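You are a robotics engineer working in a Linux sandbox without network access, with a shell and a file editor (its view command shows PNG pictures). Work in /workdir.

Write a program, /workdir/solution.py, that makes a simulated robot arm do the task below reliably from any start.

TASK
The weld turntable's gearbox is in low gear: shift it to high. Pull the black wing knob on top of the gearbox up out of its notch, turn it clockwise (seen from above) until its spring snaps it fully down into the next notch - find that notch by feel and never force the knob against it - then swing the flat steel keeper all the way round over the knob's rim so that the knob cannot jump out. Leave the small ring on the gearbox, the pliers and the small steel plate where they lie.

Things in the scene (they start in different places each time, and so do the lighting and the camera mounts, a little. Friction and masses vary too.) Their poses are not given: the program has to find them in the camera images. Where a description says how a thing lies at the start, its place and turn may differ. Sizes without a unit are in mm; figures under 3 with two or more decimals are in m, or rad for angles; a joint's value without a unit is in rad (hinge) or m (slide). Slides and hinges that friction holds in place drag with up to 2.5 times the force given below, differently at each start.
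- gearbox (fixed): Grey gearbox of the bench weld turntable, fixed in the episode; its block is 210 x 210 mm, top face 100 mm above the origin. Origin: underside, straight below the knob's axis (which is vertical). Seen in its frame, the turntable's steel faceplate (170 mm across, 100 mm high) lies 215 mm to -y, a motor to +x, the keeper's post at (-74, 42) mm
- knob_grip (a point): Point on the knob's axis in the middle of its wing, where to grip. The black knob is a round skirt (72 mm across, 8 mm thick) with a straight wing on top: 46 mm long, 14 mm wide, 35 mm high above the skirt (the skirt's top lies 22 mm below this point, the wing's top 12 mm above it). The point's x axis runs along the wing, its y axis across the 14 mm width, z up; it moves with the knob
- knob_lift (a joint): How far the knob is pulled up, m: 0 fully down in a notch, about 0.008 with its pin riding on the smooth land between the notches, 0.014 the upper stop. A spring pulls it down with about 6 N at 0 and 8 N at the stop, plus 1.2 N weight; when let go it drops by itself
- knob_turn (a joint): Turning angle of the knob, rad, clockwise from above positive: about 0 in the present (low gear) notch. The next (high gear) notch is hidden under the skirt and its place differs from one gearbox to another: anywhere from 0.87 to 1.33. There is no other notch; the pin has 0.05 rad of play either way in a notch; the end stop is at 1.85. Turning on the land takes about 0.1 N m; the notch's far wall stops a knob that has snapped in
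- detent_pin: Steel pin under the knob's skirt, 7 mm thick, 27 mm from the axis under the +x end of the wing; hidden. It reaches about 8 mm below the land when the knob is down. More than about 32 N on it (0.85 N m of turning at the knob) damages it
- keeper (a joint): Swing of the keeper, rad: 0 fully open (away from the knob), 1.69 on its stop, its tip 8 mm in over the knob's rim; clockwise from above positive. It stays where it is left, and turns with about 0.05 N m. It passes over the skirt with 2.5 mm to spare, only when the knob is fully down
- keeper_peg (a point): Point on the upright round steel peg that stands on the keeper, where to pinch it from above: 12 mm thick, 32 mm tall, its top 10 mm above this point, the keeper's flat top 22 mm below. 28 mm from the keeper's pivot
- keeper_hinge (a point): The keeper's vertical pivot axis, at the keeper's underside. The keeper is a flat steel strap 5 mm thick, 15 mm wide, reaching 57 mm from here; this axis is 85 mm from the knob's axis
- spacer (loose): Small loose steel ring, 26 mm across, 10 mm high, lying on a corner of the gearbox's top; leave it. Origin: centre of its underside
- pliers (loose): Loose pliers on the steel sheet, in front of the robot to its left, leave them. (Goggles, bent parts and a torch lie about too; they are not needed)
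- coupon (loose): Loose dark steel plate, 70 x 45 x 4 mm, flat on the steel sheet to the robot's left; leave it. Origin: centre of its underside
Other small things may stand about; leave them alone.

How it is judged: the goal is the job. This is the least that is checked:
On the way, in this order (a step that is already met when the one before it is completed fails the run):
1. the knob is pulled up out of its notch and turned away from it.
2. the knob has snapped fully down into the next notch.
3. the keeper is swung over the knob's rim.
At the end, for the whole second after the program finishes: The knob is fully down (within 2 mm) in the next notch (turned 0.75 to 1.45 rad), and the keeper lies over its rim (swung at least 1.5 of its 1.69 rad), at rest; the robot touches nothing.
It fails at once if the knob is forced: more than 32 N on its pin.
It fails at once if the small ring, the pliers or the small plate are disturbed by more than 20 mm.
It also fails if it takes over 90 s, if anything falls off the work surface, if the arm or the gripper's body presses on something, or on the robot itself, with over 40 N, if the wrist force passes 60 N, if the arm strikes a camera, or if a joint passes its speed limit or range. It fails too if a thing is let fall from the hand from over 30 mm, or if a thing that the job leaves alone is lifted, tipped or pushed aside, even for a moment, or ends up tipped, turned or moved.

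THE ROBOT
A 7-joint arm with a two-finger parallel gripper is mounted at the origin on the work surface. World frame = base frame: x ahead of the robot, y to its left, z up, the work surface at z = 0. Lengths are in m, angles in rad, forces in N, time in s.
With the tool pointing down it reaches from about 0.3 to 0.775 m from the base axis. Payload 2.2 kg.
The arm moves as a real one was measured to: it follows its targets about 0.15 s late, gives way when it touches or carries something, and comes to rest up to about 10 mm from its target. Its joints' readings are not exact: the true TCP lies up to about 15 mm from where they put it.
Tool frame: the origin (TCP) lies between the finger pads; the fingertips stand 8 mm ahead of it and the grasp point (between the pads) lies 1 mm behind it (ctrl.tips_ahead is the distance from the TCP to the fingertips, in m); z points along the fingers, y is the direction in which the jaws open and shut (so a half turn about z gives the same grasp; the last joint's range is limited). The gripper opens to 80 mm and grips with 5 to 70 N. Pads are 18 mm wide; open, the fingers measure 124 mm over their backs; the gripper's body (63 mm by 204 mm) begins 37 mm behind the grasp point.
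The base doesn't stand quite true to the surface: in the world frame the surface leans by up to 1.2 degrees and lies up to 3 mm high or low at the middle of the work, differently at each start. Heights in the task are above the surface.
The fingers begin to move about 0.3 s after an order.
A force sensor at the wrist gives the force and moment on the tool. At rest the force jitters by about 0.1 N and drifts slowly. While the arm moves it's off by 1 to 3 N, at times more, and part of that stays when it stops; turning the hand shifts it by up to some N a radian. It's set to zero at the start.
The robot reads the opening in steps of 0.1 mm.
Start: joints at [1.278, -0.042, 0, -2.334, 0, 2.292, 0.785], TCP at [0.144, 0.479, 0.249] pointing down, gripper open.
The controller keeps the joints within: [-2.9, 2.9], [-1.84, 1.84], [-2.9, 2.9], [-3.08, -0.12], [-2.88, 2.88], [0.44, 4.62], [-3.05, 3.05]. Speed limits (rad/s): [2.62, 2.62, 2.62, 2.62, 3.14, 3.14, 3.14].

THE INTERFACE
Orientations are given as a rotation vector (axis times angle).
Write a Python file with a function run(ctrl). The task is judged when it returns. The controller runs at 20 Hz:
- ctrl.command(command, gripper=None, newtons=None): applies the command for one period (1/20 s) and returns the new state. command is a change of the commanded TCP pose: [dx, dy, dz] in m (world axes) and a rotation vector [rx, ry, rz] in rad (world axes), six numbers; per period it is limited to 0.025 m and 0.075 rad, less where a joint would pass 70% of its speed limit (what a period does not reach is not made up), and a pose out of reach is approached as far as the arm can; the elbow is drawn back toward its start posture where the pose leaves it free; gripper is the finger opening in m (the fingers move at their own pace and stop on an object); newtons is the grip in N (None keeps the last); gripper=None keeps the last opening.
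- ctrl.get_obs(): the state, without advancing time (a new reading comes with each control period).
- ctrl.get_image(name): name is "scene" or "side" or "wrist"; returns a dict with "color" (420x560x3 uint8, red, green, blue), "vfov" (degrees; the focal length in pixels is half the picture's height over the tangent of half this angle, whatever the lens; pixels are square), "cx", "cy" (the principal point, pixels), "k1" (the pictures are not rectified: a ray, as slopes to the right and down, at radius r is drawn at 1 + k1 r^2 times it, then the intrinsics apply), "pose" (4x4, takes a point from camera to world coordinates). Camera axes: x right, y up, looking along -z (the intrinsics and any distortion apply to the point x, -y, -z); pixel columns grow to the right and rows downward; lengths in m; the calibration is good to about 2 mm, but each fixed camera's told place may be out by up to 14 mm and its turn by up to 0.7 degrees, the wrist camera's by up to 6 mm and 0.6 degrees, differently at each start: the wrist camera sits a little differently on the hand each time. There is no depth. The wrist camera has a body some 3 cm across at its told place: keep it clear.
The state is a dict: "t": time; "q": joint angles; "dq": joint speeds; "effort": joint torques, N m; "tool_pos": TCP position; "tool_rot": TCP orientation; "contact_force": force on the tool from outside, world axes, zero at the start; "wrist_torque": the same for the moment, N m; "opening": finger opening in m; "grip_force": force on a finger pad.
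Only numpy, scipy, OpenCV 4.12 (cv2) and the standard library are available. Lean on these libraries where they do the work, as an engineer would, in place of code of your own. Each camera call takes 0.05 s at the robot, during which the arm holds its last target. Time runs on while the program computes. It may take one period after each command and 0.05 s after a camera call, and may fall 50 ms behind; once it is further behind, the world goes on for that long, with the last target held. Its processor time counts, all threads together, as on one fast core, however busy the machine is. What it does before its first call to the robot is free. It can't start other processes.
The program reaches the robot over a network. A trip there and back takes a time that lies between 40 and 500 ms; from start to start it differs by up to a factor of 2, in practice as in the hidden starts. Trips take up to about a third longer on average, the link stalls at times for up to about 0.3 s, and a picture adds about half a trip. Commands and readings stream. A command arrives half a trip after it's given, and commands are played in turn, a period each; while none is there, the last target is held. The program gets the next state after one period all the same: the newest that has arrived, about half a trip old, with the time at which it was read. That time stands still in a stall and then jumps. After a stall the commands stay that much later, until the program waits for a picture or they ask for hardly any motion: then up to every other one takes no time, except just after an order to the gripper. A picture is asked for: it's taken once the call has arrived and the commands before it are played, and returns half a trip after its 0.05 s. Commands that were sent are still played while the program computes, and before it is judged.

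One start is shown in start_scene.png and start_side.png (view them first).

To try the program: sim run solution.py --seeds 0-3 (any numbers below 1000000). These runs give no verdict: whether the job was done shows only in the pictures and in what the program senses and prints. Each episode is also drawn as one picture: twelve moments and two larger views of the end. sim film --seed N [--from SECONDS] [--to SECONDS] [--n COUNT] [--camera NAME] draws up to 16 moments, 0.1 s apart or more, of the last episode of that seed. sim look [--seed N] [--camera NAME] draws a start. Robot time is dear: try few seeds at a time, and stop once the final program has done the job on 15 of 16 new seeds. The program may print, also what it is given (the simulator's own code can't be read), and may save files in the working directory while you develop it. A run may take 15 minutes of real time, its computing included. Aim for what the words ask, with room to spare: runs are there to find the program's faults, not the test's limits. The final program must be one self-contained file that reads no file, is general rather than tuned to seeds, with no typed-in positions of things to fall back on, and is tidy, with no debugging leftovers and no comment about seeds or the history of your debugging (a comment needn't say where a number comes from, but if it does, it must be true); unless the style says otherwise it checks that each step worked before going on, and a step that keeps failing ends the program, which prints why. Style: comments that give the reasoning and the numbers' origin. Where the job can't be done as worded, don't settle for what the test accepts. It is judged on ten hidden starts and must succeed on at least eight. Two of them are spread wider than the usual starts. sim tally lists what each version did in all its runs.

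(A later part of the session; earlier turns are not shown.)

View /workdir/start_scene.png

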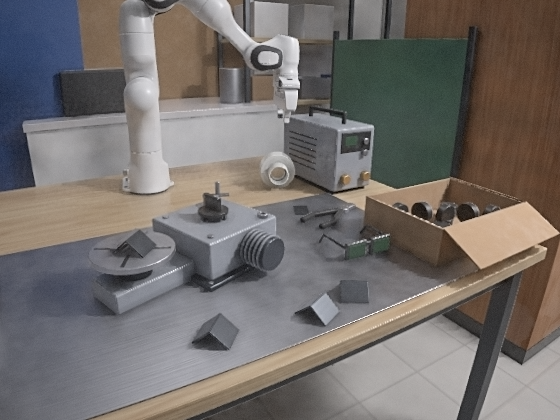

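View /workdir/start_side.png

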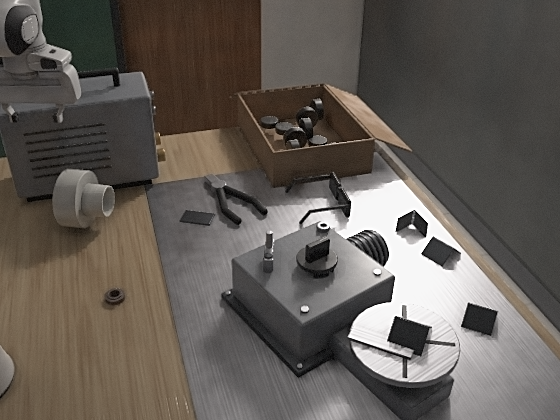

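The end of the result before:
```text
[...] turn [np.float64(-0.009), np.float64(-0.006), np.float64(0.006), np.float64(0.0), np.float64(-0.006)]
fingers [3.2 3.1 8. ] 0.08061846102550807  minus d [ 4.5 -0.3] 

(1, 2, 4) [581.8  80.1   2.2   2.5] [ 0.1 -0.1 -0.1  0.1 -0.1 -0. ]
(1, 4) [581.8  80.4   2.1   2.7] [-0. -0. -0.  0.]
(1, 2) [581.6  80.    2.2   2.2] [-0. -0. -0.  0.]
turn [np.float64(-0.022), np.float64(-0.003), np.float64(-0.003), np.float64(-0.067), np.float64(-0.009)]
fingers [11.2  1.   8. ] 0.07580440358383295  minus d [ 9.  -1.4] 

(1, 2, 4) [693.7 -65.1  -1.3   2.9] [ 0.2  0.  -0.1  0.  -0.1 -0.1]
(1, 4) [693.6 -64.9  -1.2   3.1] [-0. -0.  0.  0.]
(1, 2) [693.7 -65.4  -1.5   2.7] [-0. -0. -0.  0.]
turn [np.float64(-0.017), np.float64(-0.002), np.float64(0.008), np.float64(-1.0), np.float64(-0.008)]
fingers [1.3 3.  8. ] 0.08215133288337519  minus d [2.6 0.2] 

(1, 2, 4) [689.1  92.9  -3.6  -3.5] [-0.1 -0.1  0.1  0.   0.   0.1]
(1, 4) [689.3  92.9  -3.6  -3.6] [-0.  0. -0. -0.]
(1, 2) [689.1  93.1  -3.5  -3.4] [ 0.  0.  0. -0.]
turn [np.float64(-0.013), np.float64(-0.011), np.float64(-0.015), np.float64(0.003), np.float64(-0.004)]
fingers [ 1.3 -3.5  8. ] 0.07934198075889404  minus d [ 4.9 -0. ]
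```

```bash
cd /workdir; cat > solution.py <<'E'
"""Shift the weld turntable's gearbox to high gear and lock its knob with the keeper.

1. The fixed cameras find the gearbox roughly, by its outline.
2. Two wrist pictures, with the hand turned in between, give its exact pose, the
   keeper's angle and the error of the wrist camera's mount.
3. The hand lifts the knob, turns it clear of the low notch, rests its pin on the
   land and creeps on until it feels the spring pull the knob into the next notch.
   There it stops and lets go, so that the spring snaps the knob home.
4. The hand pinches the keeper's peg and swings it onto its stop.

Units are m, rad, N and s. The "gearbox frame" has the axes given in the task, but
its origin is the centre of the skirt's top face with the knob down.
"""
import cv2
import numpy as np
from scipy import fft
from scipy.optimize import least_squares
from scipy.spatial.transform import Rotation

DT = 0.05
UP = np.array([0.0, 0.0, 1.0])

# Geometry from the task description.
BLOCK_HEIGHT = 0.100
SKIRT_RADIUS, SKIRT_THICKNESS = 0.036, 0.008
WING_LENGTH, WING_WIDTH, WING_TOP = 0.046, 0.014, 0.035
LAND_LIFT, STOP_LIFT = 0.008, 0.014
NOTCH_FIRST, NOTCH_LAST, NOTCH_PLAY = 0.87, 1.33, 0.05
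PIVOT = np.array([-0.074, 0.042, 0.0])
KEEPER_LENGTH, KEEPER_WIDTH, KEEPER_STOP = 0.057, 0.015, 1.69
KEEPER_TOP = 0.0025 + 0.005                      # gap over the skirt + thickness
PEG_ARM, PEG_WIDTH, PEG_TOP = 0.028, 0.012, KEEPER_TOP + 0.032
# The tip gets 8 mm over the rim (85 - 57 = 36 - 8) only if it points at the knob's axis.
KEEPER_OPEN_YAW = np.arctan2(-PIVOT[1], -PIVOT[0]) + KEEPER_STOP

# Geometry measured in wrist camera pictures. Rectangles are (x0, x1, y0, y1).
SKIRT_HEIGHT = 0.122                             # skirt's top above the work surface
BLOCK = (-0.109, 0.100, -0.0995, 0.1097)
BLOCK_EDGE_Z = -0.0245                           # the outline runs below the bevel
BOLTS, BOLT_RADIUS, BOLT_TOP = ((-0.085, -0.0753), (0.0757, -0.0753)), 0.007, -0.018
CAP_RADIUS, CAP_TOP = 0.0077, 0.0107             # dark cap on the keeper's pivot
STRIPE = (0.004, 0.020, -0.0012, 0.0012)         # white pointer on the wing's top

# The fingertips, 8 mm ahead of the TCP, stay 12 mm above the skirt and the strap:
# twice the 6 mm by which the wrist camera's height on the hand may be wrong.
WING_GRIP = np.array([0.0, 0.0, 0.020])
PEG_GRIP_Z = KEEPER_TOP + 0.020
HOVER_Z = 0.075                                  # fingertips 27 mm above the peg
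SURVEY_TURN = 1.2                                # hand yaw that shows the keeper best
TORQUE_LIMIT = 0.45                              # about half of what damages the pin
ATTEMPTS = 3


class StepFailed(Exception):
    """A step did not do what it should; the message says why."""


def about_z(angle):
    return Rotation.from_rotvec(angle * UP)


def pointing_down(yaw):
    return about_z(yaw) * Rotation.from_euler("x", np.pi)


def wrap(angle):
    return (angle + np.pi) % (2 * np.pi) - np.pi


class Frame:
    """Pose of the gearbox in the world."""

    def __init__(self, origin, yaw, lean=(0.0, 0.0)):
        self.origin, self.yaw, self.lean = np.array(origin), yaw, np.array(lean)
        self.rot = Rotation.from_rotvec([*lean, 0.0]) * about_z(yaw)
        self.up = self.rot.apply(UP)

    def to_world(self, points):
        return self.rot.apply(points) + self.origin

    def to_local(self, points):
        return self.rot.apply(points - self.origin, inverse=True)

    def tool_pose(self, point, yaw):
        """World pose of a hand that points down the gearbox's axis."""
        return self.to_world(point), self.rot * pointing_down(yaw)


def keeper_point(swing, reach, height):
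    return PIVOT + about_z(KEEPER_OPEN_YAW - swing).apply([reach, 0.0, height])


# ---------------------------------------------------------------------------- vision
# Glare can make the black knob as pale as the block, so things are found by their
# edges. An outline is a pair of arrays: points, and outward normals at those points.

def circle(centre, radius, z, count):
    angle = np.arange(count) * 2 * np.pi / count
    normals = np.c_[np.cos(angle), np.sin(angle), np.zeros(count)]
    return radius * normals + [centre[0], centre[1], z], normals


def rectangle(bounds, z, spacing):
    x0, x1, y0, y1 = bounds
    corners = np.array([[x0, y0, z], [x1, y0, z], [x1, y1, z], [x0, y1, z]])
    sides = []
    for start, side in zip(corners, np.roll(corners, -1, 0) - corners):
        length = np.linalg.norm(side)
        count = max(1, int(length / spacing))
        points = start + np.outer((np.arange(count) + 0.5) / count, side)
        sides.append((points, np.tile(np.cross(side, UP) / length, (count, 1))))
    return join(*sides)


def join(*outlines):
    return tuple(np.vstack(arrays) for arrays in zip(*outlines))


def placed(outline, yaw, shift):
    turn = about_z(yaw)
    return turn.apply(outline[0]) + shift, turn.apply(outline[1])


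class Picture:
    def __init__(self, image, shift=0.0):
        """shift corrects the camera's told place, in world axes."""
        grey = cv2.cvtColor(image["color"], cv2.COLOR_RGB2GRAY).astype(np.float32)
        # In the logarithm an edge is about as strong in shade as in light.
        self.tone = np.log(cv2.GaussianBlur(grey, (0, 0), 0.8) + 15)
        self.focal = grey.shape[0] / 2 / np.tan(np.radians(image["vfov"]) / 2)
        self.centre, self.k1 = np.array([image["cx"], image["cy"]]), image["k1"]
        pose = np.asarray(image["pose"])
        self.axes, self.eye = pose[:3, :3], pose[:3, 3] + shift

    def project(self, points):
        local = (points - self.eye) @ self.axes
        slope = local[..., :2] * [-1, 1] / local[..., 2:]
        bend = 1 + self.k1 * np.sum(slope ** 2, -1, keepdims=True)
        return slope * bend * self.focal + self.centre

    def sample(self, pixels):
        """Tone at a 2-D array of pixels; NaN outside the picture."""
        return cv2.remap(self.tone, pixels.astype(np.float32), None, cv2.INTER_CUBIC,
                         borderValue=np.nan)

    def edge_map(self, xs, ys, z):
        """Edges on the level plane z, as complex numbers of length up to 1 at twice
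        the gradient's angle, so that it does not matter which side is the darker."""
        x, y = np.meshgrid(xs, ys)
        plan = self.sample(self.project(np.dstack([x, y, np.full_like(x, z)])))
        grad = np.nan_to_num(cv2.Sobel(plan, -1, 1, 0) + 1j * cv2.Sobel(plan, -1, 0, 1)) / 8
        return grad ** 2 / (abs(grad) ** 2 + 0.03 ** 2)

    def cross_sections(self, frame, outline, offsets):
        """Pixels of an outline, its normals in the picture, and the tone's slope at
        the given pixel offsets along those normals."""
        points, normals = outline
        pixels = self.project(frame.to_world(points))
        along = self.project(frame.to_world(points + 1e-4 * np.cross(UP, normals))) - pixels
        along /= np.linalg.norm(along, axis=1, keepdims=True)
        across = np.c_[-along[:, 1], along[:, 0]]
        lines = pixels[:, None] + across[:, None] * offsets[:, None]
        tone = np.mean([self.sample(lines + k * along[:, None]) for k in (-1, 0, 1)], 0)
        return pixels, across, np.nan_to_num(np.gradient(tone, offsets, axis=1))


def template(outline, yaw, xs, ys):
    """Spectrum that correlates a turned outline with an edge map over xs, ys."""
    points, normals = placed(outline, yaw, 0.0)
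    cells = np.rint(points / (xs[1] - xs[0])).astype(int)
    stamp = np.zeros((len(ys), len(xs)), np.complex64)
    np.add.at(stamp, (cells[:, 1], cells[:, 0]), (normals @ [1, 1j, 0]) ** 2 / len(points))
    return fft.fft2(stamp).conj()


def match_map(spectrum):
    return cv2.GaussianBlur(fft.ifft2(spectrum).real.copy(), (0, 0), 0.8)


def find_roughly(pictures):
    """Likeliest gearbox poses, best first, in the whole area ahead of the robot."""
    xs, ys = 0.1 + 0.004 * np.arange(240), 0.004 * np.arange(-160, 160)
    faceplate = circle((0.0, -0.215), 0.085, 0.0, 260)
    top = join(rectangle(BLOCK, 0.0, 0.002), faceplate)
    skirt = template(circle((0, 0), SKIRT_RADIUS, 0.0, 100), 0.0, xs, ys)
    spectra = [(fft.fft2(p.edge_map(xs, ys, BLOCK_HEIGHT)),
                fft.fft2(p.edge_map(xs, ys, SKIRT_HEIGHT)) * skirt * 0.35) for p in pictures]
    yaws = np.radians(np.arange(-180, 180, 4))
    slack = np.ones((9, 9))                      # +-16 mm for each camera's own error
    scores = []
    for yaw in yaws:
        shape = template(top, yaw, xs, ys)
        votes = sum(cv2.dilate(match_map(edges * shape + knob), slack) for edges, knob in spectra)
        scores.append(cv2.blur(votes, (3, 3)))
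    score, best_yaw = np.max(scores, 0), yaws[np.argmax(scores, 0)]
    distance = np.hypot(*np.meshgrid(xs, ys))
    score[(distance < 0.3) | (distance > 0.82)] = 0          # out of the arm's reach
    frames = []
    for _ in range(ATTEMPTS):
        col, row = cv2.minMaxLoc(score)[3]
        frames.append(Frame([xs[col], ys[row], SKIRT_HEIGHT], best_yaw[row, col]))
        cv2.circle(score, (col, row), 12, 0, -1)
    return frames


def find_nearby(picture, guess):
    """Search place, yaw and height around a rough pose in a wrist picture. The
    height is open because the joint readings may put the camera 2 cm wrong."""
    xs, ys = guess.origin[:2, None] + 0.002 * np.arange(-96, 96)
    wing = np.array([-WING_LENGTH, WING_LENGTH, -WING_WIDTH, WING_WIDTH]) / 2
    parts = [(rectangle(BLOCK, BLOCK_EDGE_Z, 0.001), 1.0),
             (circle((0, 0), SKIRT_RADIUS, 0.0, 200), 1.0),
             (rectangle(wing, WING_TOP, 0.001), 0.5)]
    yaws = guess.yaw + np.linspace(-0.2, 0.2, 21)
    shapes = [[weight * template(part, yaw, xs, ys) for part, weight in parts] for yaw in yaws]
    found = []
    for z in SKIRT_HEIGHT + np.linspace(-0.024, 0.024, 13):
        spectra = [fft.fft2(picture.edge_map(xs, ys, z + part[0][0, 2])) for part, _ in parts]
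        for yaw, shape in zip(yaws, shapes):
            scores = match_map(sum(a * b for a, b in zip(spectra, shape)))
            _, score, _, (col, row) = cv2.minMaxLoc(scores)
            found.append((score, (xs[col], ys[row], z), yaw))
    return Frame(*max(found)[1:])


def landmarks(eye, turn, lift):
    """Outline of all that is fitted, with each point's weight and the sign of its
    edge: 1 for dark inside, -1 for light inside, 0 for either."""
    skirt = circle((0, 0), SKIRT_RADIUS - 0.0004, lift, 72)  # its rim is bevelled
    # On the side facing the camera the skirt's silhouette is its lower edge.
    skirt[0][skirt[1] @ eye > SKIRT_RADIUS, 2] -= SKIRT_THICKNESS
    parts = [(rectangle(BLOCK, BLOCK_EDGE_Z, 0.008), 0.5, 0),
             *[(circle(bolt, BOLT_RADIUS, BOLT_TOP, 16), 1.0, 0) for bolt in BOLTS],
             (circle(PIVOT, CAP_RADIUS, CAP_TOP, 20), 1.0, 1),
             (skirt, 1.0, 1),
             (placed(rectangle(STRIPE, WING_TOP + lift, 0.001), -turn, 0.0), 1.0, -1)]
    outlines, weights, signs = zip(*parts)
    counts = [len(points) for points, _ in outlines]
    return join(*outlines), np.repeat(weights, counts), np.repeat(signs, counts)[:, None]


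def fit_gearbox(picture, frame, turn=0.0, lift=None):
    """Pull the model onto the picture's edges. With lift=None the knob is taken to be
    down. Returns the frame, the knob's turn and lift, and the share of edges matched."""
    eye = frame.to_local(picture.eye)
    lift_spread = 1e-5 if lift is None else 0.01
    x = np.r_[frame.origin, frame.yaw, frame.lean, turn, lift or 0.0]

    def frame_of(x):
        return Frame(x[:3], x[3], x[4:6])

    def misfit(x, edges, across, weights):
        points = frame_of(x).to_world(landmarks(eye, x[6], x[7])[0][0])
        gaps = np.sum((picture.project(points) - edges) * across, 1)
        return np.r_[weights * gaps, x[4:6] / 0.02, x[7] / lift_spread]  # 0.02: the lean

    for reach in (10, 6, 4, 3):                  # pixels searched to either side
        offsets = np.arange(-reach, reach + 0.1, 0.25)
        outline, weights, signs = landmarks(eye, x[6], x[7])
        pixels, across, slope = picture.cross_sections(frame_of(x), outline, offsets)
        slope = np.where(signs == 0, abs(slope), np.maximum(slope * signs, 0))
        peaks = (slope >= np.roll(slope, 1, 1)) & (slope >= np.roll(slope, -1, 1))
        peaks[:, [0, -1]] = False
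        merit = peaks * np.sqrt(slope) * np.exp(-(offsets / reach) ** 2)
        edges = pixels + across * offsets[merit.argmax(1), None]
        weights = weights * (merit.max(1) > 0.1)
        result = least_squares(misfit, x, args=(edges, across, weights), loss="cauchy",
                               f_scale=reach / 5, x_scale=[1e-3] * 3 + [1e-2] * 4 + [1e-3],
                               max_nfev=6)
        x = result.x
    return frame_of(x), x[6], x[7], np.mean(abs(result.fun[:-3]) < 1.2 * weights)


def find_stripe(picture, frame):
    """Turn and lift of the knob at which its white stripe stands out most."""
    line = np.outer(np.linspace(STRIPE[0], STRIPE[1], 12), [1, 0, 0]) + WING_TOP * UP
    probe = np.vstack([line, line + [0, 0.004, 0], line - [0, 0.004, 0]])
    lifts = np.arange(-0.003, STOP_LIFT, 0.001)
    found = []
    for turn in np.arange(-0.1, 1.9, 0.03):
        points = frame.to_world(about_z(-turn).apply(probe)) + lifts[:, None, None] * frame.up
        tone = np.nan_to_num(picture.sample(picture.project(points))).reshape(len(lifts), 3, -1)
        contrast = np.mean(tone[:, 0] - tone[:, 1:].max(1), 1)
        found.append((contrast.max(), turn, lifts[contrast.argmax()]))
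    return max(found)[1:]


def keeper_scores(picture, frame, swings):
    """How well the strap's and the peg's top edges show at each swing, from 0 to 1."""
    points, normals = rectangle((0, KEEPER_LENGTH, -KEEPER_WIDTH / 2, KEEPER_WIDTH / 2),
                                KEEPER_TOP, 0.002)
    free = points[:, 0] > 2 * CAP_RADIUS
    shape = join((points[free], normals[free]), circle((PEG_ARM, 0), PEG_WIDTH / 2, PEG_TOP, 30))
    scores = []
    for swing in swings:
        outline = placed(shape, KEEPER_OPEN_YAW - swing, PIVOT)
        slope = abs(picture.cross_sections(frame, outline, np.linspace(-1.5, 1.5, 7))[2]).max(1)
        scores.append(np.mean(slope / (slope + 0.05)))
    return np.array(scores)


def find_keeper(views):
    """The keeper's swing, from a list of (picture, frame)."""
    swings = np.arange(-0.1, KEEPER_STOP + 0.1, 0.015)
    scores = np.mean([keeper_scores(*view, swings) for view in views], 0)
    if scores.max() < np.median(scores) + 0.08:
        raise StepFailed("the keeper does not show in the wrist camera")
    return swings[scores.argmax()]


# ---------------------------------------------------------------------------- motion

class Arm:
    """Keeps track of the commanded pose (the controller only takes changes)."""

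    def __init__(self, ctrl):
        self.ctrl = ctrl
        self.zero = np.zeros(6)
        self.time = -1.0
        self.read(ctrl.get_obs())
        self.goal_pos, self.goal_rot = self.pos, self.rot

    def read(self, state):
        self.fresh = state["t"] > self.time      # false while the link stalls
        self.time, self.opening = state["t"], state["opening"]
        self.pos, self.rot = np.array(state["tool_pos"]), Rotation.from_rotvec(state["tool_rot"])
        self.wrench = np.r_[state["contact_force"], state["wrist_torque"]] - self.zero
        self.force, self.twist = self.wrench[:3], self.wrench[5]

    def step(self, shift=(0, 0, 0), spin=(0, 0, 0), **gripper):
        self.goal_pos = self.goal_pos + shift
        self.goal_rot = Rotation.from_rotvec(spin) * self.goal_rot
        self.read(self.ctrl.command(np.r_[shift, spin].astype(float), **gripper))

    def nudge(self, shift=(0, 0, 0), spin=(0, 0, 0)):
        """One step of a feedback loop: it does not go on blind through a stall."""
        self.step(shift, spin)
        while not self.fresh:
            self.step()

    def wait(self, seconds):
        for _ in range(round(seconds / DT)):
            self.nudge()

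    def tare(self):
        readings = []
        for _ in range(5):
            self.nudge()
            readings.append(self.wrench)
        self.zero = self.zero + np.mean(readings, 0)
        self.nudge()

    def move(self, pos, rot, speed=0.25, max_force=None):
        """Smooth straight move at a mean speed, and at most 0.85 rad/s: the peak, 1.57
        times the mean, stays below the limits per period (0.5 m/s, 1.5 rad/s)."""
        shift, spin = pos - self.goal_pos, (rot * self.goal_rot.inv()).as_rotvec()
        seconds = max(np.linalg.norm(shift) / speed, np.linalg.norm(spin) / 0.85, 0.5)
        before = self.force
        for share in np.diff(-np.cos(np.linspace(0, np.pi, int(seconds / DT) + 2))) / 2:
            self.nudge(share * shift, share * spin)
            if max_force and np.linalg.norm(self.force - before) > max_force:
                raise StepFailed("the fingers met something on the way")

    def settle(self, pos, rot):
        """Joint friction stops the arm short: lead the command until it has arrived."""
        self.wait(0.3)
        for _ in range(50):
            shift, spin = pos - self.pos, (rot * self.rot.inv()).as_rotvec()
            if np.linalg.norm(shift) < 0.0008 and np.linalg.norm(spin) < 0.01:
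                return
            self.nudge(0.06 * shift, 0.06 * spin)    # 1.2/s: stable with 1 s of delay
        if np.linalg.norm(pos - self.pos) > 0.004:
            raise StepFailed("the arm does not reach its target")

    def jaws(self, opening, newtons=None):
        """Order an opening and wait until the fingers have stopped."""
        self.step(gripper=opening, newtons=newtons)
        history = [self.opening]
        for _ in range(50):
            self.nudge()
            history.append(self.opening)
            moved = abs(history[-1] - history[0]) > 0.002
            if abs(self.opening - opening) < 0.002 or (moved and np.ptp(history[-5:]) < 0.0003):
                return


# ---------------------------------------------------------------------------- the job

class Job:
    def __init__(self, ctrl):
        self.ctrl = ctrl
        self.arm = Arm(ctrl)
        self.mount_error = np.zeros(3)           # of the wrist camera, in tool axes
        self.frame = None
        self.turn = self.lift = self.swing = 0.0

    def wrist_picture(self):
        self.arm.wait(0.6)
        image = self.ctrl.get_image("wrist")
        self.arm.nudge()
        return Picture(image, -self.arm.rot.apply(self.mount_error))

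    def survey(self):
        """Find the gearbox and the keeper, and calibrate the wrist camera's mount."""
        arm = self.arm
        guesses = find_roughly([Picture(self.ctrl.get_image(n)) for n in ("scene", "side")])
        # The hand starts beside the welder: draw it up and in before crossing the bench.
        arm.move(arm.pos * [0.92, 0.92, 1.0] + 0.04 * UP, arm.rot)
        for guess in guesses:
            try:
                return self.survey_at(guess)
            except StepFailed as reason:
                print(f"survey: {reason}")
                arm.move(arm.goal_pos + 0.04 * UP, arm.goal_rot)
        raise StepFailed("the gearbox was not found")

    def survey_at(self, frame):
        arm = self.arm
        views, rows, places = [], [], []
        # The first view is higher, as the true height is not known yet.
        for height, yaw in ((HOVER_Z + 0.02, SURVEY_TURN), (HOVER_Z + 0.01, 0.0)):
            arm.move(*frame.tool_pose(height * UP, yaw))
            picture = self.wrist_picture()
            frame, self.turn, _, matched = fit_gearbox(picture, find_nearby(picture, frame))
            if matched < 0.55:
                raise StepFailed(f"only {matched:.0%} of the gearbox's edges match")
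            views.append((picture, frame))
            rows.append(np.c_[np.eye(2), arm.rot.as_matrix()[:2, :2]])
            places.append(frame.to_world(WING_GRIP)[:2])
        # seen place = true place + mount error, and only the latter turns with the hand.
        error = np.r_[np.linalg.solve(np.vstack(rows), np.concatenate(places))[2:], 0.0]
        if np.linalg.norm(error) > 0.012:
            raise StepFailed("the two wrist pictures disagree")
        self.swing = find_keeper(views)
        self.mount_error = error
        self.frame = Frame(frame.origin - arm.rot.apply(error), frame.yaw, frame.lean)
        print(f"knob at {self.frame.origin.round(4)}, gearbox yaw {frame.yaw:.2f}, "
              f"keeper at {self.swing:.2f}")

    def hand_yaw(self):
        x_axis = (self.frame.rot.inv() * self.arm.rot).apply([1.0, 0.0, 0.0])
        return np.arctan2(x_axis[1], x_axis[0])

    def grasp(self, point, yaw, width, newtons):
        """Come down around an upright part and grip it; force readings start at zero."""
        arm, frame = self.arm, self.frame
        arm.step(gripper=width + 0.024, newtons=newtons)
        arm.move(*frame.tool_pose([*point[:2], HOVER_Z], yaw))
        arm.jaws(width + 0.024)
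        arm.move(*frame.tool_pose(point, yaw), speed=0.04, max_force=10)
        arm.settle(*frame.tool_pose(point, yaw))
        arm.tare()
        arm.jaws(0.0)
        if abs(arm.opening - width) > 0.003:
            raise StepFailed(f"gripped {arm.opening * 1000:.1f} mm, not {width * 1000:.0f} mm")

    def release_and_look(self):
        """Let go, rise, and measure the gearbox and the knob anew."""
        arm, frame = self.arm, self.frame
        arm.jaws(0.036)
        place, yaw = frame.to_local(arm.pos)[:2], self.hand_yaw()
        arm.move(*frame.tool_pose([*place, HOVER_Z], yaw), speed=0.08)
        arm.step(gripper=0.08)                   # fingers out of the camera's way
        arm.move(*frame.tool_pose([*place / 2, HOVER_Z + 0.025], yaw))
        picture = self.wrist_picture()
        frame, turn, lift, matched = fit_gearbox(picture, frame, *find_stripe(picture, frame))
        if matched < 0.45:
            raise StepFailed(f"only {matched:.0%} of the gearbox's edges match")
        self.frame, self.turn, self.lift = frame, turn, lift
        return picture

    def give_way(self):
        """Level step that eases side loads beyond the force sensor's 2 N or so of error."""
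        side = self.arm.force * [1, 1, 0]
        size = np.linalg.norm(side)
        return side * min(2e-5 * max(size - 2.0, 0.0), 3e-4) / max(size, 1.0)

    def wing_yaw(self):
        """Of the two grasps half a turn apart, the one with room for the whole turn.
        Pointing down, joint 7 = bearing + 0.785 - yaw, and it ends at 3.05."""
        bearing = np.arctan2(self.frame.origin[1], self.frame.origin[0])
        last_joint = wrap(bearing - self.frame.yaw) + 0.785 + NOTCH_LAST + NOTCH_PLAY
        return 0.0 if last_joint < 2.85 else np.pi

    def shift_knob(self):
        arm, up = self.arm, self.frame.up
        wing_yaw = self.wing_yaw()
        self.grasp(WING_GRIP + self.lift * UP, wing_yaw - self.turn, WING_WIDTH, 40)
        bottom = arm.pos[2] - self.lift

        def lift():
            return arm.pos[2] - bottom

        def turn():
            return wrap(wing_yaw - self.hand_yaw())

        def drive(done, seconds, problem, rise=0.0, spin=0.0):
            for _ in range(round(seconds / DT)):
                if done():
                    return
                if abs(arm.twist) > TORQUE_LIMIT:
                    arm.step(spin=np.sign(arm.twist) * 0.03 * up)
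                    raise StepFailed(f"the knob resists turning at {turn():.2f}")
                arm.nudge(self.give_way() + rise * DT * up, -spin * DT * up)
            raise StepFailed(problem)

        drive(lambda: lift() > 0.010 or arm.force[2] < -16, 6, "the knob does not come up",
              rise=0.007)
        arm.wait(0.4)
        drive(lambda: turn() > 2 * NOTCH_PLAY, 5, "the knob does not leave its notch", spin=0.06)
        drive(lambda: turn() > 0.55, 4, "the knob does not turn", spin=0.25)
        arm.wait(0.3)
        drive(lambda: arm.force[2] > -1.5, 6, "the pin does not meet the land", rise=-0.005)
        arm.wait(0.6)
        rest_force, rest_lift = arm.force[2], lift()
        drive(lambda: arm.force[2] < rest_force - 4 or lift() < rest_lift - 0.002, 16,
              "no notch was felt", spin=0.055)
        print(f"felt the notch at {turn():.2f}")

    def swing_keeper(self):
        arm, frame = self.arm, self.frame
        swing = self.swing
        self.grasp(keeper_point(swing, PEG_ARM, PEG_GRIP_Z), KEEPER_OPEN_YAW - swing,
                   PEG_WIDTH, 15)
        while swing < KEEPER_STOP + 0.35:
            outward = (frame.rot * about_z(KEEPER_OPEN_YAW - min(swing, KEEPER_STOP))).apply([1.0, 0, 0])
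            onward = np.cross(outward, frame.up)
            if -arm.force @ onward > 10:
                break
            advance = DT * (0.4 if swing < KEEPER_STOP - 0.15 else 0.15)
            spin = -advance * frame.up * (swing < KEEPER_STOP)
            arm.nudge(PEG_ARM * advance * onward + (self.give_way() @ outward) * outward, spin)
            swing += advance

    def run(self):
        self.survey()
        try:
            self.shift_knob()
        except StepFailed as reason:
            print(reason)
        p = self.release_and_look()
        print(self.turn, self.lift, find_keeper([(p, self.frame)]), self.frame.origin)
        self.swing_keeper()
        p = self.release_and_look()
        print(self.turn, self.lift, find_keeper([(p, self.frame)]), self.frame.origin)


def run(ctrl):
    try:
        Job(ctrl).run()
    except StepFailed as reason:
        print(f"stopped: {reason}")
E
cat > wrap.txt <<'E'

import pickle as _pk, sys as _sys
_run=run
class _Spy:
    def __init__(s,c): s.c=c;s.log=[];s.ims=[];s.sum=np.zeros(6)
    def get_obs(s): return s.c.get_obs()
    def get_image(s,n):
        i=s.c.get_image(n);s.ims.append((n,i,s.c.get_obs()));return i
    def command(s,c,**k):
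        o=s.c.command(c,**k);s.sum=s.sum+c;f=_sys._getframe(1);N=[]
        while f and f.f_code.co_name!='run': N.append(f.f_code.co_name+(':%d'%f.f_lineno if f.f_code.co_name in('shift_knob','swing_keeper') else ''));f=f.f_back
        s.log.append((s.sum,o,'/'.join(n for n in N[::-1] if n not in('step','nudge'))));return o
_fit=fit_gearbox;_F=[]
def fit_gearbox(p,*a):
    r=_fit(p,*a);_F.append((p.eye,r[0].origin,r[0].yaw,r[0].lean,*r[1:]));return r
def run(ctrl):
    s=_Spy(ctrl)
    try:_run(s)
    finally:
        n='%d'%(s.ims[0][1]['pose'][0,3]*1e6);print('log',n,'match',[round(float(f[-1]),2) for f in _F])
        _pk.dump((s.log,s.ims,_F),open('/workdir/data/r_%s.pkl'%n,'wb'))
E
cat > plot.py <<'E'
import pickle,sys,numpy as np
from scipy.spatial.transform import Rotation as R
log,ims,F=pickle.load(open('data/r_%s.pkl'%sys.argv[1],'rb'));k=int(sys.argv[2]);pat=sys.argv[3] if len(sys.argv)>3 else ''
p0=log[0][1]['tool_pos'];org=F[2][1] if len(F)>2 else F[-1][1];yaw=F[1][2];last=None
f=lambda a,w=6,d=1:' '.join('%*.*f'%(w,d,v) for v in a)
for i,(c,o,n) in enumerate(log):
    if 'survey' not in n and pat in n and (n!=last or (i%k==0 and 'move' not in n)):
        x=R.from_rotvec(o['tool_rot']).as_matrix()
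        print('%5.2f'%o['t'],'cmd',f((c[:3]+p0-org)*1e3),'%6.3f'%(yaw-1.278-c[5]),'| pos',f((o['tool_pos']-org)*1e3),'%6.3f'%(yaw-np.arctan2(x[1,0],x[0,0])),'| F',f(o['contact_force'],5),'Mz %5.2f'%o['wrist_torque'][2],'op %.1f'%(o['opening']*1e3),n[-30:] if n!=last else '')
    last=n
E
cat solution.py wrap.txt > dev.py; sim run dev.py --seeds 1; python3 plot.py 1425644 6
```

```text
seed 1: ran (56.65 s, 1.21 s of it while the program computed)
  peaks (forces smoothed over 0.04 s; joint_speed as a share of its limit): {'wrist_N': 10.67, 'joint_speed': 0.42}
  printed:
    knob at [0.689  0.0923 0.1316], gearbox yaw 0.17, keeper at 0.05
    felt the notch at 1.00
    1.0121945508990464 -0.0019942890722410896 0.10999999999999999 [0.68875578 0.09242777 0.13251026]
    1.020669434618425 -0.0012944302171452272 1.6849999999999998 [0.68926131 0.09268939 0.13214863]
    log 1425644 match [0.8, 0.76, 0.87, 0.8]
seed 1 drawn, picture: /workdir/pics/film_32_1.png
1 run
 8.38 cmd   -4.1   -0.6   83.3 -0.000 | pos   -2.0    1.3   79.9 -0.009 | F  -0.5  -0.1   0.3 Mz -0.00 op 80.5 shift_knob:488/grasp
 8.43 cmd   -4.0   -0.5   83.1 -0.000 | pos   -2.0    1.3   79.9 -0.009 | F  -0.4   0.1   0.2 Mz -0.01 op 80.5 shift_knob:488/grasp/move
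 8.97 cmd    0.6    1.2   74.1  0.001 | pos   -2.4    2.1   78.5 -0.009 | F  -0.6  -0.2   0.1 Mz  0.01 op 70.5 shift_knob:488/grasp/jaws
 9.03 cmd    0.6    1.2   74.1  0.001 | pos   -2.5    2.3   78.1 -0.009 | F  -0.4  -0.3  -0.0 Mz  0.01 op 64.0 
 9.33 cmd    0.6    1.2   73.9  0.001 | pos   -3.4    2.6   74.2 -0.008 | F  -0.6   0.1   0.0 Mz -0.01 op 38.7 shift_knob:488/grasp/move
10.72 cmd    0.3    0.3   19.1  0.001 | pos   -4.0    1.4   26.8 -0.007 | F  -0.8  -0.1  -0.4 Mz -0.01 op 38.0 ift_knob:488/grasp/settle/wait
10.84 cmd    0.3    0.3   19.1  0.001 | pos   -3.9    1.4   23.0 -0.007 | F  -0.9   0.4   0.2 Mz -0.00 op 38.0 
11.03 cmd    0.5    0.2   19.0  0.001 | pos   -3.6    1.3   20.5 -0.007 | F  -0.5   0.1   0.1 Mz -0.00 op 38.0 shift_knob:488/grasp/settle
11.12 cmd    1.0    0.1   18.8  0.002 | pos   -3.5    1.4   20.4 -0.007 | F  -0.3   0.1  -0.1 Mz  0.01 op 38.0 
11.41 cmd    2.4   -0.3   18.3  0.004 | pos   -3.2    1.3   20.4 -0.006 | F  -0.2   0.1  -0.4 Mz  0.01 op 38.0 
11.73 cmd    3.4   -0.6   17.8  0.007 | pos   -1.8    0.8   20.7 -0.004 | F  -0.4  -0.2  -0.1 Mz -0.00 op 38.0 
12.03 cmd    4.0   -0.8   17.3  0.008 | pos   -0.8    0.5   20.1 -0.001 | F  -0.2  -0.2   0.1 Mz -0.01 op 38.0 
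12.32 cmd    4.3   -0.8   17.1  0.008 | pos   -0.1    0.3   19.5  0.000 | F  -0.3  -0.1   0.0 Mz -0.00 op 38.0 shift_knob:488/grasp/tare
12.63 cmd    4.3   -0.8   17.1  0.008 | pos    0.3    0.2   19.2  0.001 | F  -0.6  -0.0   0.4 Mz  0.00 op 38.0 shift_knob:488/grasp/jaws
12.94 cmd    4.3   -0.8   17.1  0.008 | pos    0.3    0.2   19.1  0.001 | F  -0.6  -0.0   0.3 Mz  0.00 op 38.0 
13.23 cmd    4.3   -0.8   17.1  0.008 | pos    0.3    0.2   19.1  0.001 | F  -0.6  -0.0   0.3 Mz  0.01 op 28.7 
13.53 cmd    4.3   -0.8   17.1  0.008 | pos    0.1    1.7   19.0 -0.001 | F  -2.3   1.0   4.1 Mz -0.00 op 13.8 
13.68 cmd    4.3   -0.8   17.4  0.008 | pos    0.1    1.7   19.0 -0.001 | F  -2.1   1.1   3.7 Mz  0.00 op 13.8 shift_knob:507/drive
13.82 cmd    4.3   -0.8   18.5  0.008 | pos    0.1    1.7   19.0 -0.001 | F  -2.3   1.1   3.8 Mz  0.00 op 13.8 
14.13 cmd    4.3   -0.8   20.6  0.008 | pos    0.2    1.7   19.0 -0.001 | F  -2.7   1.0   3.8 Mz  0.02 op 13.8 
14.43 cmd    4.2   -0.7   22.7  0.008 | pos    0.2    1.7   19.1 -0.000 | F  -3.2   0.8   2.8 Mz  0.02 op 13.8 
14.72 cmd    4.1   -0.6   24.8  0.008 | pos    0.2    1.7   19.1 -0.000 | F  -3.2   0.7   1.3 Mz  0.02 op 13.8 
15.03 cmd    4.1   -0.6   26.9  0.008 | pos    0.3    1.7   19.2 -0.000 | F  -2.9   0.7  -0.3 Mz  0.01 op 13.8 
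15.32 cmd    4.0   -0.5   29.0  0.008 | pos    0.3    1.7   19.3 -0.000 | F  -2.6   0.6  -2.0 Mz  0.01 op 13.8 
15.62 cmd    4.0   -0.5   30.7  0.008 | pos    0.3    1.7   19.4 -0.001 | F  -2.5   0.6  -3.8 Mz  0.01 op 13.8 
15.94 cmd    4.0   -0.4   32.8  0.008 | pos    0.3    1.7   19.4 -0.001 | F  -2.5   0.5  -5.1 Mz  0.01 op 13.8 
16.23 cmd    4.0   -0.4   34.9  0.008 | pos    0.4    1.8   19.5 -0.001 | F  -2.7   0.6  -6.6 Mz  0.00 op 13.8 
16.53 cmd    4.0   -0.4   37.0  0.008 | pos    0.5    1.8   20.1 -0.001 | F  -4.8   0.3  -7.4 Mz  0.01 op 13.8 
16.84 cmd    3.6   -0.3   39.1  0.008 | pos    0.6    1.8   21.0 -0.001 | F  -6.1  -0.2  -7.7 Mz -0.00 op 13.8 
17.12 cmd    3.2   -0.3   41.2  0.008 | pos    0.6    1.8   22.9 -0.001 | F  -6.0  -0.0  -7.7 Mz  0.02 op 13.8 
17.43 cmd    2.8   -0.3   43.3  0.008 | pos    0.6    1.8   24.7 -0.001 | F  -5.7  -0.2  -8.1 Mz  0.01 op 13.8 
17.71 cmd    2.4   -0.2   45.4  0.008 | pos    0.6    1.8   26.4 -0.001 | F  -5.2   0.1  -8.6 Mz  0.01 op 13.8 
18.03 cmd    2.1   -0.2   47.5  0.008 | pos    0.6    1.8   28.4 -0.001 | F  -5.1  -0.1  -8.6 Mz  0.01 op 13.8 
18.19 cmd    2.0   -0.2   48.2  0.008 | pos    0.6    1.7   29.4 -0.001 | F  -4.7  -0.3  -8.5 Mz -0.01 op 13.8 shift_knob:509/wait
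18.34 cmd    2.0   -0.2   48.2  0.008 | pos    0.6    1.7   30.3 -0.001 | F  -4.5  -0.2  -8.8 Mz  0.01 op 13.8 
18.58 cmd    2.0   -0.2   48.2  0.011 | pos    0.6    1.7   31.4 -0.001 | F  -4.7  -0.4  -8.9 Mz -0.00 op 13.8 shift_knob:510/drive
18.62 cmd    2.0   -0.2   48.2  0.014 | pos    0.6    1.7   31.4 -0.001 | F  -4.7  -0.5  -9.1 Mz  0.00 op 13.8 
18.93 cmd    1.7   -0.2   48.2  0.032 | pos    0.6    1.7   31.4  0.001 | F  -4.5  -0.3  -8.9 Mz  0.02 op 13.8 
19.24 cmd    1.4   -0.2   48.2  0.050 | pos    0.6    1.7   31.4  0.017 | F  -4.3  -0.2  -9.0 Mz  0.03 op 13.8 
19.54 cmd    1.2   -0.2   48.2  0.068 | pos    0.6    1.7   31.4  0.034 | F  -4.5  -0.7  -9.1 Mz  0.01 op 13.8 
19.83 cmd    1.0   -0.3   48.2  0.086 | pos    0.6    1.7   31.4  0.052 | F  -4.3  -0.2  -9.1 Mz  0.01 op 13.8 
20.13 cmd    0.7   -0.3   48.2  0.104 | pos    0.6    1.7   31.4  0.069 | F  -4.6  -0.0  -8.9 Mz  0.02 op 13.8 
20.43 cmd    0.5   -0.2   48.2  0.122 | pos    0.5    1.7   31.4  0.087 | F  -3.8   0.4  -9.4 Mz  0.01 op 13.8 
20.73 cmd    0.3   -0.2   48.2  0.150 | pos    0.5    1.7   31.5  0.105 | F  -3.9  -0.0  -8.8 Mz  0.01 op 13.8 shift_knob:511/drive
21.03 cmd    0.2   -0.2   48.2  0.225 | pos    0.5    1.7   31.6  0.125 | F  -3.8   0.3  -9.1 Mz  0.03 op 13.8 
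21.33 cmd    0.0   -0.2   48.2  0.300 | pos    0.5    1.7   31.6  0.187 | F  -3.6   0.7  -9.0 Mz  0.02 op 13.8 
21.64 cmd   -0.2   -0.2   48.2  0.375 | pos    0.5    1.8   31.5  0.262 | F  -3.4   0.5  -8.8 Mz  0.02 op 13.8 
21.93 cmd   -0.3   -0.2   48.2  0.450 | pos    0.4    1.8   31.5  0.334 | F  -3.4   0.6  -9.3 Mz  0.01 op 13.8 
22.24 cmd   -0.4   -0.2   48.2  0.525 | pos    0.4    1.9   31.6  0.410 | F  -2.9   0.8  -9.0 Mz  0.02 op 13.8 
22.53 cmd   -0.5   -0.1   48.2  0.600 | pos    0.4    2.0   31.7  0.481 | F  -3.2   0.8  -8.9 Mz  0.01 op 13.8 
22.82 cmd   -0.5   -0.1   48.2  0.674 | pos    0.4    2.1   31.7  0.554 | F  -2.6   1.1  -8.8 Mz  0.01 op 13.8 
22.89 cmd   -0.5   -0.1   48.2  0.674 | pos    0.4    2.2   31.8  0.570 | F  -2.3   1.5  -9.1 Mz -0.00 op 13.8 shift_knob:512/wait
23.13 cmd   -0.5   -0.1   48.2  0.674 | pos    0.4    2.2   31.8  0.630 | F  -3.0   1.3  -9.6 Mz -0.00 op 13.8 
23.18 cmd   -0.5   -0.1   47.9  0.674 | pos    0.4    2.2   31.8  0.640 | F  -2.3   1.1  -9.0 Mz -0.00 op 13.8 shift_knob:513/drive
23.41 cmd   -0.6   -0.1   46.7  0.674 | pos    0.3    2.2   31.8  0.656 | F  -2.7   1.2  -8.9 Mz  0.00 op 13.8 
23.74 cmd   -0.6   -0.1   45.2  0.674 | pos    0.3    2.2   31.8  0.659 | F  -2.2   1.3  -9.1 Mz  0.00 op 13.8 
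24.03 cmd   -0.7   -0.1   43.7  0.674 | pos    0.2    2.2   31.7  0.660 | F  -0.8   1.6  -9.0 Mz  0.01 op 13.8 
24.33 cmd   -0.7   -0.1   42.2  0.674 | pos    0.2    2.2   31.6  0.661 | F   0.1   1.7  -9.0 Mz  0.01 op 13.8 
24.63 cmd   -0.7   -0.1   40.7  0.674 | pos    0.1    2.2   31.5  0.662 | F   1.3   1.9  -9.0 Mz  0.00 op 13.8 
24.93 cmd   -0.6   -0.1   39.2  0.674 | pos   -0.0    2.2   31.4  0.663 | F   2.3   1.8  -9.2 Mz  0.00 op 13.8 
25.21 cmd   -0.4    0.0   37.7  0.674 | pos   -0.1    2.3   31.3  0.663 | F   3.5   1.6  -8.9 Mz  0.01 op 13.8 
25.53 cmd   -0.0    0.1   36.2  0.674 | pos   -0.2    2.3   30.8  0.664 | F   5.1   1.5  -9.1 Mz  0.01 op 13.8 
25.82 cmd    0.4    0.2   34.7  0.674 | pos   -0.2    2.2   29.6  0.665 | F   4.9   1.3  -8.6 Mz  0.02 op 13.8 
26.12 cmd    0.8    0.3   33.2  0.674 | pos   -0.1    2.2   28.2  0.665 | F   4.7   1.4  -8.7 Mz  0.01 op 13.8 
26.43 cmd    1.1    0.3   31.7  0.674 | pos   -0.2    2.3   28.1  0.666 | F   3.7   0.9  -6.8 Mz  0.02 op 13.8 
26.72 cmd    1.4    0.4   30.2  0.674 | pos   -0.2    2.2   28.1  0.666 | F   3.3   1.0  -5.8 Mz  0.02 op 13.8 
27.03 cmd    1.5    0.4   29.2  0.674 | pos   -0.2    2.2   28.0  0.666 | F   2.8   0.9  -4.3 Mz  0.02 op 13.8 
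27.32 cmd    1.7    0.4   27.7  0.674 | pos   -0.2    2.2   27.9  0.666 | F   2.7   0.7  -3.6 Mz  0.02 op 13.8 
27.63 cmd    1.8    0.4   26.2  0.674 | pos   -0.2    2.3   27.9  0.666 | F   2.1   0.8  -2.2 Mz  0.02 op 13.8 
27.93 cmd    1.9    0.4   24.7  0.674 | pos   -0.2    2.3   27.8  0.667 | F   1.7   0.8  -0.9 Mz  0.01 op 13.8 
27.98 cmd    1.9    0.4   24.7  0.674 | pos   -0.2    2.3   27.8  0.667 | F   1.6   0.6  -0.8 Mz  0.01 op 13.8 shift_knob:514/wait
28.23 cmd    1.9    0.4   24.7  0.674 | pos   -0.2    2.3   27.8  0.667 | F   1.2   0.7   0.3 Mz  0.02 op 13.8 
28.53 cmd    1.9    0.4   24.7  0.674 | pos   -0.2    2.3   27.7  0.667 | F   1.1   0.6   0.7 Mz  0.01 op 13.8 
28.57 cmd    1.9    0.4   24.7  0.677 | pos   -0.2    2.3   27.7  0.667 | F   1.2   0.6   0.7 Mz  0.02 op 13.8 shift_knob:516/drive
28.82 cmd    1.9    0.4   24.7  0.691 | pos   -0.2    2.3   27.7  0.667 | F   1.1   0.6   0.9 Mz  0.02 op 13.8 
29.14 cmd    1.9    0.4   24.7  0.707 | pos   -0.2    2.3   27.7  0.676 | F   1.7   0.8   0.3 Mz  0.07 op 13.8 
29.43 cmd    1.9    0.5   24.7  0.724 | pos   -0.2    2.3   27.7  0.691 | F   1.8   1.0   0.3 Mz  0.08 op 13.8 
29.73 cmd    2.0    0.5   24.7  0.740 | pos   -0.2    2.3   27.7  0.707 | F   1.7   1.2   0.4 Mz  0.07 op 13.8 
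30.03 cmd    2.0    0.5   24.7  0.757 | pos   -0.2    2.3   27.7  0.724 | F   1.8   1.1   0.4 Mz  0.07 op 13.8 
30.33 cmd    2.1    0.5   24.7  0.773 | pos   -0.2    2.3   27.7  0.740 | F   1.7   1.1   0.5 Mz  0.07 op 13.8 
30.64 cmd    2.2    0.6   24.7  0.790 | pos   -0.2    2.3   27.7  0.757 | F   1.8   1.3   0.6 Mz  0.07 op 13.8 
30.93 cmd    2.3    0.6   24.7  0.806 | pos   -0.2    2.3   27.7  0.772 | F   2.1   1.2   0.3 Mz  0.07 op 13.8 
31.23 cmd    2.4    0.7   24.7  0.823 | pos   -0.2    2.3   27.7  0.789 | F   2.0   1.4   0.5 Mz  0.06 op 13.8 
31.53 cmd    2.5    0.7   24.7  0.839 | pos   -0.2    2.3   27.7  0.805 | F   2.0   1.5   0.3 Mz  0.06 op 13.8 
31.83 cmd    2.6    0.8   24.7  0.856 | pos   -0.2    2.3   27.7  0.822 | F   1.8   1.7   0.5 Mz  0.07 op 13.8 
32.13 cmd    2.6    0.9   24.7  0.872 | pos   -0.2    2.3   27.7  0.838 | F   2.0   1.5   0.3 Mz  0.06 op 13.8 
32.43 cmd    2.7    0.9   24.7  0.889 | pos   -0.2    2.3   27.7  0.855 | F   1.9   2.0   0.2 Mz  0.06 op 13.8 
32.73 cmd    2.9    1.0   24.7  0.905 | pos   -0.2    2.3   27.7  0.871 | F   2.0   1.6   0.7 Mz  0.06 op 13.8 
33.03 cmd    3.0    1.1   24.7  0.922 | pos   -0.2    2.3   27.7  0.888 | F   2.0   1.6   0.5 Mz  0.05 op 13.8 
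33.33 cmd    3.1    1.2   24.7  0.938 | pos   -0.2    2.3   27.6  0.905 | F   2.2   1.5   0.7 Mz  0.03 op 13.8 
33.62 cmd    3.2    1.2   24.7  0.955 | pos   -0.2    2.3   27.5  0.922 | F   1.9   1.7   0.5 Mz -0.01 op 13.8 
33.93 cmd    3.3    1.3   24.7  0.971 | pos   -0.2    2.3   27.3  0.941 | F   1.7   1.2   0.3 Mz -0.04 op 13.8 
34.23 cmd    3.4    1.3   24.7  0.988 | pos   -0.2    2.3   27.0  0.959 | F   1.7   1.0  -0.0 Mz -0.08 op 13.8 
34.53 cmd    3.4    1.4   24.7  1.004 | pos   -0.2    2.3   26.5  0.978 | F   2.0   1.1  -0.2 Mz -0.13 op 13.8 
34.83 cmd    3.5    1.4   24.7  1.021 | pos   -0.2    2.3   25.8  0.997 | F   1.8   0.5  -1.1 Mz -0.23 op 13.8 
34.93 cmd    3.5    1.4   24.7  1.024 | pos   -0.2    2.3   25.4  1.004 | F   2.6   0.0  -1.8 Mz -0.27 op 13.8 release_and_look/jaws
35.11 cmd    3.5    1.4   24.7  1.024 | pos   -0.1    2.3   22.7  1.016 | F   3.5   0.1  -4.5 Mz -0.32 op 13.8 
35.43 cmd    3.5    1.4   24.7  1.024 | pos    0.0    2.3   20.3  1.023 | F  -1.7   0.5  -0.0 Mz -0.03 op 15.0 
35.73 cmd    3.5    1.4   25.4  1.024 | pos    1.8    2.6   22.4  1.023 | F  -1.0   0.3   0.1 Mz -0.01 op 35.5 release_and_look/move
36.38 cmd    2.0    3.5   74.0  1.023 | pos    7.5    4.2   43.6  1.023 | F  -0.2  -1.4   0.8 Mz -0.01 op 36.0 release_and_look
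36.44 cmd    2.0    3.5   74.5  1.023 | pos    7.5    4.6   52.7  1.023 | F  -1.5  -0.2   0.4 Mz -0.01 op 36.0 release_and_look/move
36.99 cmd    1.4    2.8   99.0  1.023 | pos    5.3    4.7   77.8  1.023 | F  -1.1   0.4   0.0 Mz -0.01 op 46.0 se_and_look/wrist_picture/wait
37.23 cmd    1.4    2.8   99.0  1.023 | pos    5.0    4.5   94.7  1.024 | F  -0.9   0.3   1.2 Mz -0.01 op 69.1 
37.53 cmd    1.4    2.8   99.0  1.023 | pos    3.9    4.4   96.6  1.024 | F  -0.6   0.4   0.0 Mz -0.02 op 79.9 
37.93 cmd    1.4    2.8   99.0  1.023 | pos    3.8    4.5   96.6  1.024 | F  -0.7   0.5   0.2 Mz -0.00 op 80.0 release_and_look/wrist_picture
37.98 cmd    1.4    2.8   99.0  1.023 | pos    3.8    4.5   96.6  1.024 | F  -0.7   0.4   0.0 Mz -0.00 op 80.0 swing_keeper:523/grasp
38.03 cmd    1.3    2.8   99.0  1.021 | pos    3.8    4.5   96.5  1.024 | F  -0.7   0.3   0.2 Mz -0.02 op 80.0 swing_keeper:523/grasp/move
40.63 cmd  -72.9   57.5   73.1 -1.124 | pos  -66.6   58.1   70.7 -0.959 | F  -0.2  -0.7  -0.3 Mz  0.01 op 36.0 swing_keeper:523/grasp/jaws
40.74 cmd  -72.9   57.5   72.9 -1.124 | pos  -68.6   59.2   70.1 -1.019 | F   0.2   0.4  -0.5 Mz  0.02 op 36.0 swing_keeper:523/grasp/move
41.94 cmd  -72.5   56.6   25.6 -1.124 | pos  -76.3   56.1   36.7 -1.111 | F   0.2   0.3   0.5 Mz  0.00 op 36.0 g_keeper:523/grasp/settle/wait
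42.08 cmd  -72.5   56.6   25.6 -1.124 | pos  -75.8   55.9   30.4 -1.112 | F  -0.5  -0.5   0.2 Mz  0.00 op 36.0 
42.23 cmd  -72.3   56.6   25.5 -1.124 | pos  -75.4   55.7   27.2 -1.113 | F   0.1  -0.3   0.5 Mz -0.01 op 36.0 swing_keeper:523/grasp/settle
42.38 cmd  -71.8   56.8   25.2 -1.126 | pos  -75.1   55.5   26.9 -1.114 | F   0.1   0.1   0.5 Mz -0.01 op 36.0 
42.66 cmd  -70.9   57.2   24.8 -1.130 | pos  -74.7   55.6   26.7 -1.115 | F  -0.2   0.2   0.4 Mz -0.00 op 36.0 
42.98 cmd  -70.2   57.5   24.4 -1.133 | pos  -73.6   55.9   26.9 -1.118 | F   0.1  -0.1   0.4 Mz -0.01 op 36.0 
43.28 cmd  -69.9   57.7   24.0 -1.134 | pos  -72.9   56.3   26.5 -1.121 | F  -0.2   0.1   0.4 Mz  0.01 op 36.0 
43.52 cmd  -69.9   57.8   23.8 -1.135 | pos  -72.6   56.5   26.3 -1.123 | F  -0.1   0.1   0.4 Mz  0.00 op 36.0 swing_keeper:523/grasp/tare
43.58 cmd  -69.9   57.8   23.8 -1.135 | pos  -72.6   56.5   26.2 -1.124 | F   0.0  -0.1   0.2 Mz -0.00 op 36.0 
43.83 cmd  -69.9   57.8   23.8 -1.135 | pos  -72.4   56.6   25.9 -1.125 | F   0.2   0.0   0.1 Mz -0.00 op 36.0 swing_keeper:523/grasp/jaws
43.88 cmd  -69.9   57.8   23.8 -1.135 | pos  -72.5   56.6   25.9 -1.125 | F  -0.0  -0.2   0.3 Mz -0.00 op 36.0 
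44.17 cmd  -69.9   57.8   23.8 -1.135 | pos  -72.4   56.7   25.8 -1.125 | F   0.0   0.0   0.3 Mz -0.01 op 36.0 
44.48 cmd  -69.9   57.8   23.8 -1.135 | pos  -72.4   56.7   25.7 -1.125 | F   0.1  -0.3   0.2 Mz  0.01 op 27.5 
44.78 cmd  -69.9   57.8   23.8 -1.135 | pos  -72.2   56.7   25.6 -1.125 | F   0.1  -0.3   1.5 Mz  0.03 op 11.6 
44.92 cmd  -69.3   57.6   23.8 -1.115 | pos  -72.2   56.7   25.6 -1.126 | F  -0.2  -0.2   1.9 Mz  0.02 op 11.6 swing_keeper:532
45.08 cmd  -67.7   57.1   23.9 -1.055 | pos  -72.2   56.8   25.6 -1.126 | F  -0.4  -0.2   2.7 Mz  0.02 op 11.6 
45.38 cmd  -64.6   55.7   23.9 -0.935 | pos  -72.0   56.6   25.6 -1.116 | F  -0.7   0.7   3.2 Mz  0.03 op 11.6 
45.67 cmd  -61.7   54.0   24.0 -0.815 | pos  -70.2   56.0   25.7 -1.024 | F   1.8   1.1  -0.6 Mz  0.10 op 11.6 
45.98 cmd  -59.1   52.0   24.0 -0.695 | pos  -67.4   54.7   25.8 -0.903 | F   1.9   0.7  -0.2 Mz  0.07 op 11.6 
46.28 cmd  -56.6   49.7   24.1 -0.575 | pos  -64.8   53.1   25.8 -0.782 | F   1.2   1.6  -0.3 Mz  0.06 op 11.6 
46.58 cmd  -54.5   47.1   24.2 -0.455 | pos  -62.4   51.2   25.8 -0.665 | F  -0.3   1.2   0.2 Mz  0.05 op 11.6 
46.89 cmd  -52.7   44.3   24.3 -0.335 | pos  -60.2   48.9   25.8 -0.537 | F  -0.4   2.1   0.1 Mz  0.03 op 11.6 
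47.17 cmd  -51.3   41.2   24.3 -0.215 | pos  -58.4   46.6   25.8 -0.424 | F  -0.5   2.1   0.1 Mz  0.02 op 11.6 
47.48 cmd  -50.2   38.1   24.4 -0.095 | pos  -56.9   43.9   25.8 -0.300 | F  -0.2   1.7   0.5 Mz  0.01 op 11.6 
47.78 cmd  -49.5   34.8   24.5  0.025 | pos  -55.7   41.1   25.8 -0.180 | F  -1.4   3.1   1.0 Mz  0.01 op 11.6 
48.08 cmd  -49.3   31.4   24.5  0.145 | pos  -54.9   38.2   25.8 -0.060 | F  -0.6   1.5   1.0 Mz  0.00 op 11.6 
48.38 cmd  -49.5   28.1   24.6  0.265 | pos  -54.3   35.3   25.7  0.057 | F  -4.6   2.3   1.2 Mz -0.00 op 11.6 
48.69 cmd  -50.3   25.2   24.7  0.373 | pos  -54.2   32.2   25.7  0.183 | F  -4.6   2.3   1.2 Mz -0.01 op 11.6 
48.98 cmd  -51.0   24.0   24.7  0.418 | pos  -54.4   29.4   25.6  0.299 | F  -6.3   2.6   4.1 Mz -0.01 op 11.6 
49.29 cmd  -52.0   23.0   24.7  0.462 | pos  -54.7   27.8   25.5  0.373 | F  -7.0   1.4   7.3 Mz  0.03 op 11.6 
49.58 cmd  -52.9   22.0   24.7  0.507 | pos  -54.9   26.9   25.5  0.419 | F  -7.6   0.9   6.7 Mz  0.06 op 11.6 
49.88 cmd  -54.0   21.0   24.7  0.507 | pos  -55.1   26.0   25.5  0.463 | F  -7.5  -0.1   7.0 Mz  0.06 op 11.6 
50.18 cmd  -55.0   20.1   24.7  0.507 | pos  -55.3   25.3   25.5  0.489 | F  -7.7   0.9   6.7 Mz  0.04 op 11.6 
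50.46 cmd  -56.0   19.1   24.7  0.507 | pos  -55.5   25.0   25.5  0.493 | F  -6.6   1.7   6.7 Mz  0.04 op 11.6 
50.79 cmd  -56.9   18.1   24.7  0.507 | pos  -55.6   24.8   25.5  0.497 | F  -5.2   2.2   6.2 Mz  0.00 op 11.6 
51.08 cmd  -57.7   17.0   24.7  0.507 | pos  -55.7   24.6   25.5  0.499 | F  -4.1   2.7   6.0 Mz -0.00 op 11.6 
51.38 cmd  -58.4   15.9   24.8  0.507 | pos  -55.7   24.5   25.5  0.500 | F  -3.1   3.5   5.6 Mz -0.01 op 11.6 
51.67 cmd  -59.1   14.8   24.8  0.507 | pos  -55.8   24.3   25.5  0.501 | F  -2.2   4.0   5.3 Mz -0.04 op 11.6 
51.98 cmd  -59.6   13.9   24.8  0.507 | pos  -55.9   24.1   25.5  0.502 | F  -1.3   4.8   4.8 Mz -0.05 op 11.6 release_and_look/jaws
52.27 cmd  -59.6   13.9   24.8  0.507 | pos  -55.9   23.9   25.4  0.503 | F  -0.6   5.6   4.2 Mz -0.08 op 11.6 
52.58 cmd  -59.6   13.9   24.8  0.507 | pos  -56.4   22.1   24.7  0.503 | F  -1.4   1.6   2.0 Mz -0.00 op 15.8 
52.88 cmd  -59.6   14.0   25.5  0.507 | pos  -58.4   14.7   21.5  0.505 | F  -1.0   0.1   0.7 Mz -0.01 op 35.7 release_and_look/move
53.54 cmd  -58.9   15.5   74.1  0.505 | pos  -54.8   17.0   38.2  0.503 | F  -0.3   1.1  -0.3 Mz -0.01 op 36.0 release_and_look
53.57 cmd  -58.3   15.4   74.6  0.505 | pos  -54.6   17.2   41.4  0.503 | F   0.1   0.9  -0.4 Mz -0.01 op 36.0 release_and_look/move
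54.13 cmd  -30.1    9.0   99.5  0.505 | pos  -53.2   15.6   77.8  0.509 | F  -1.3  -1.3  -0.5 Mz -0.01 op 40.1 se_and_look/wrist_picture/wait
54.38 cmd  -30.1    9.0   99.5  0.505 | pos  -38.7   10.4   99.6  0.521 | F   0.1  -0.3   1.2 Mz -0.00 op 63.3 
54.68 cmd  -30.1    9.0   99.5  0.505 | pos  -32.9   10.6   98.7  0.521 | F  -0.8   0.3  -0.3 Mz -0.00 op 79.9 
55.17 cmd  -30.1    9.0   99.5  0.505 | pos  -32.3   10.8   99.1  0.522 | F  -0.7   0.3   0.2 Mz -0.01 op 80.0 release_and_look/wrist_picture
```

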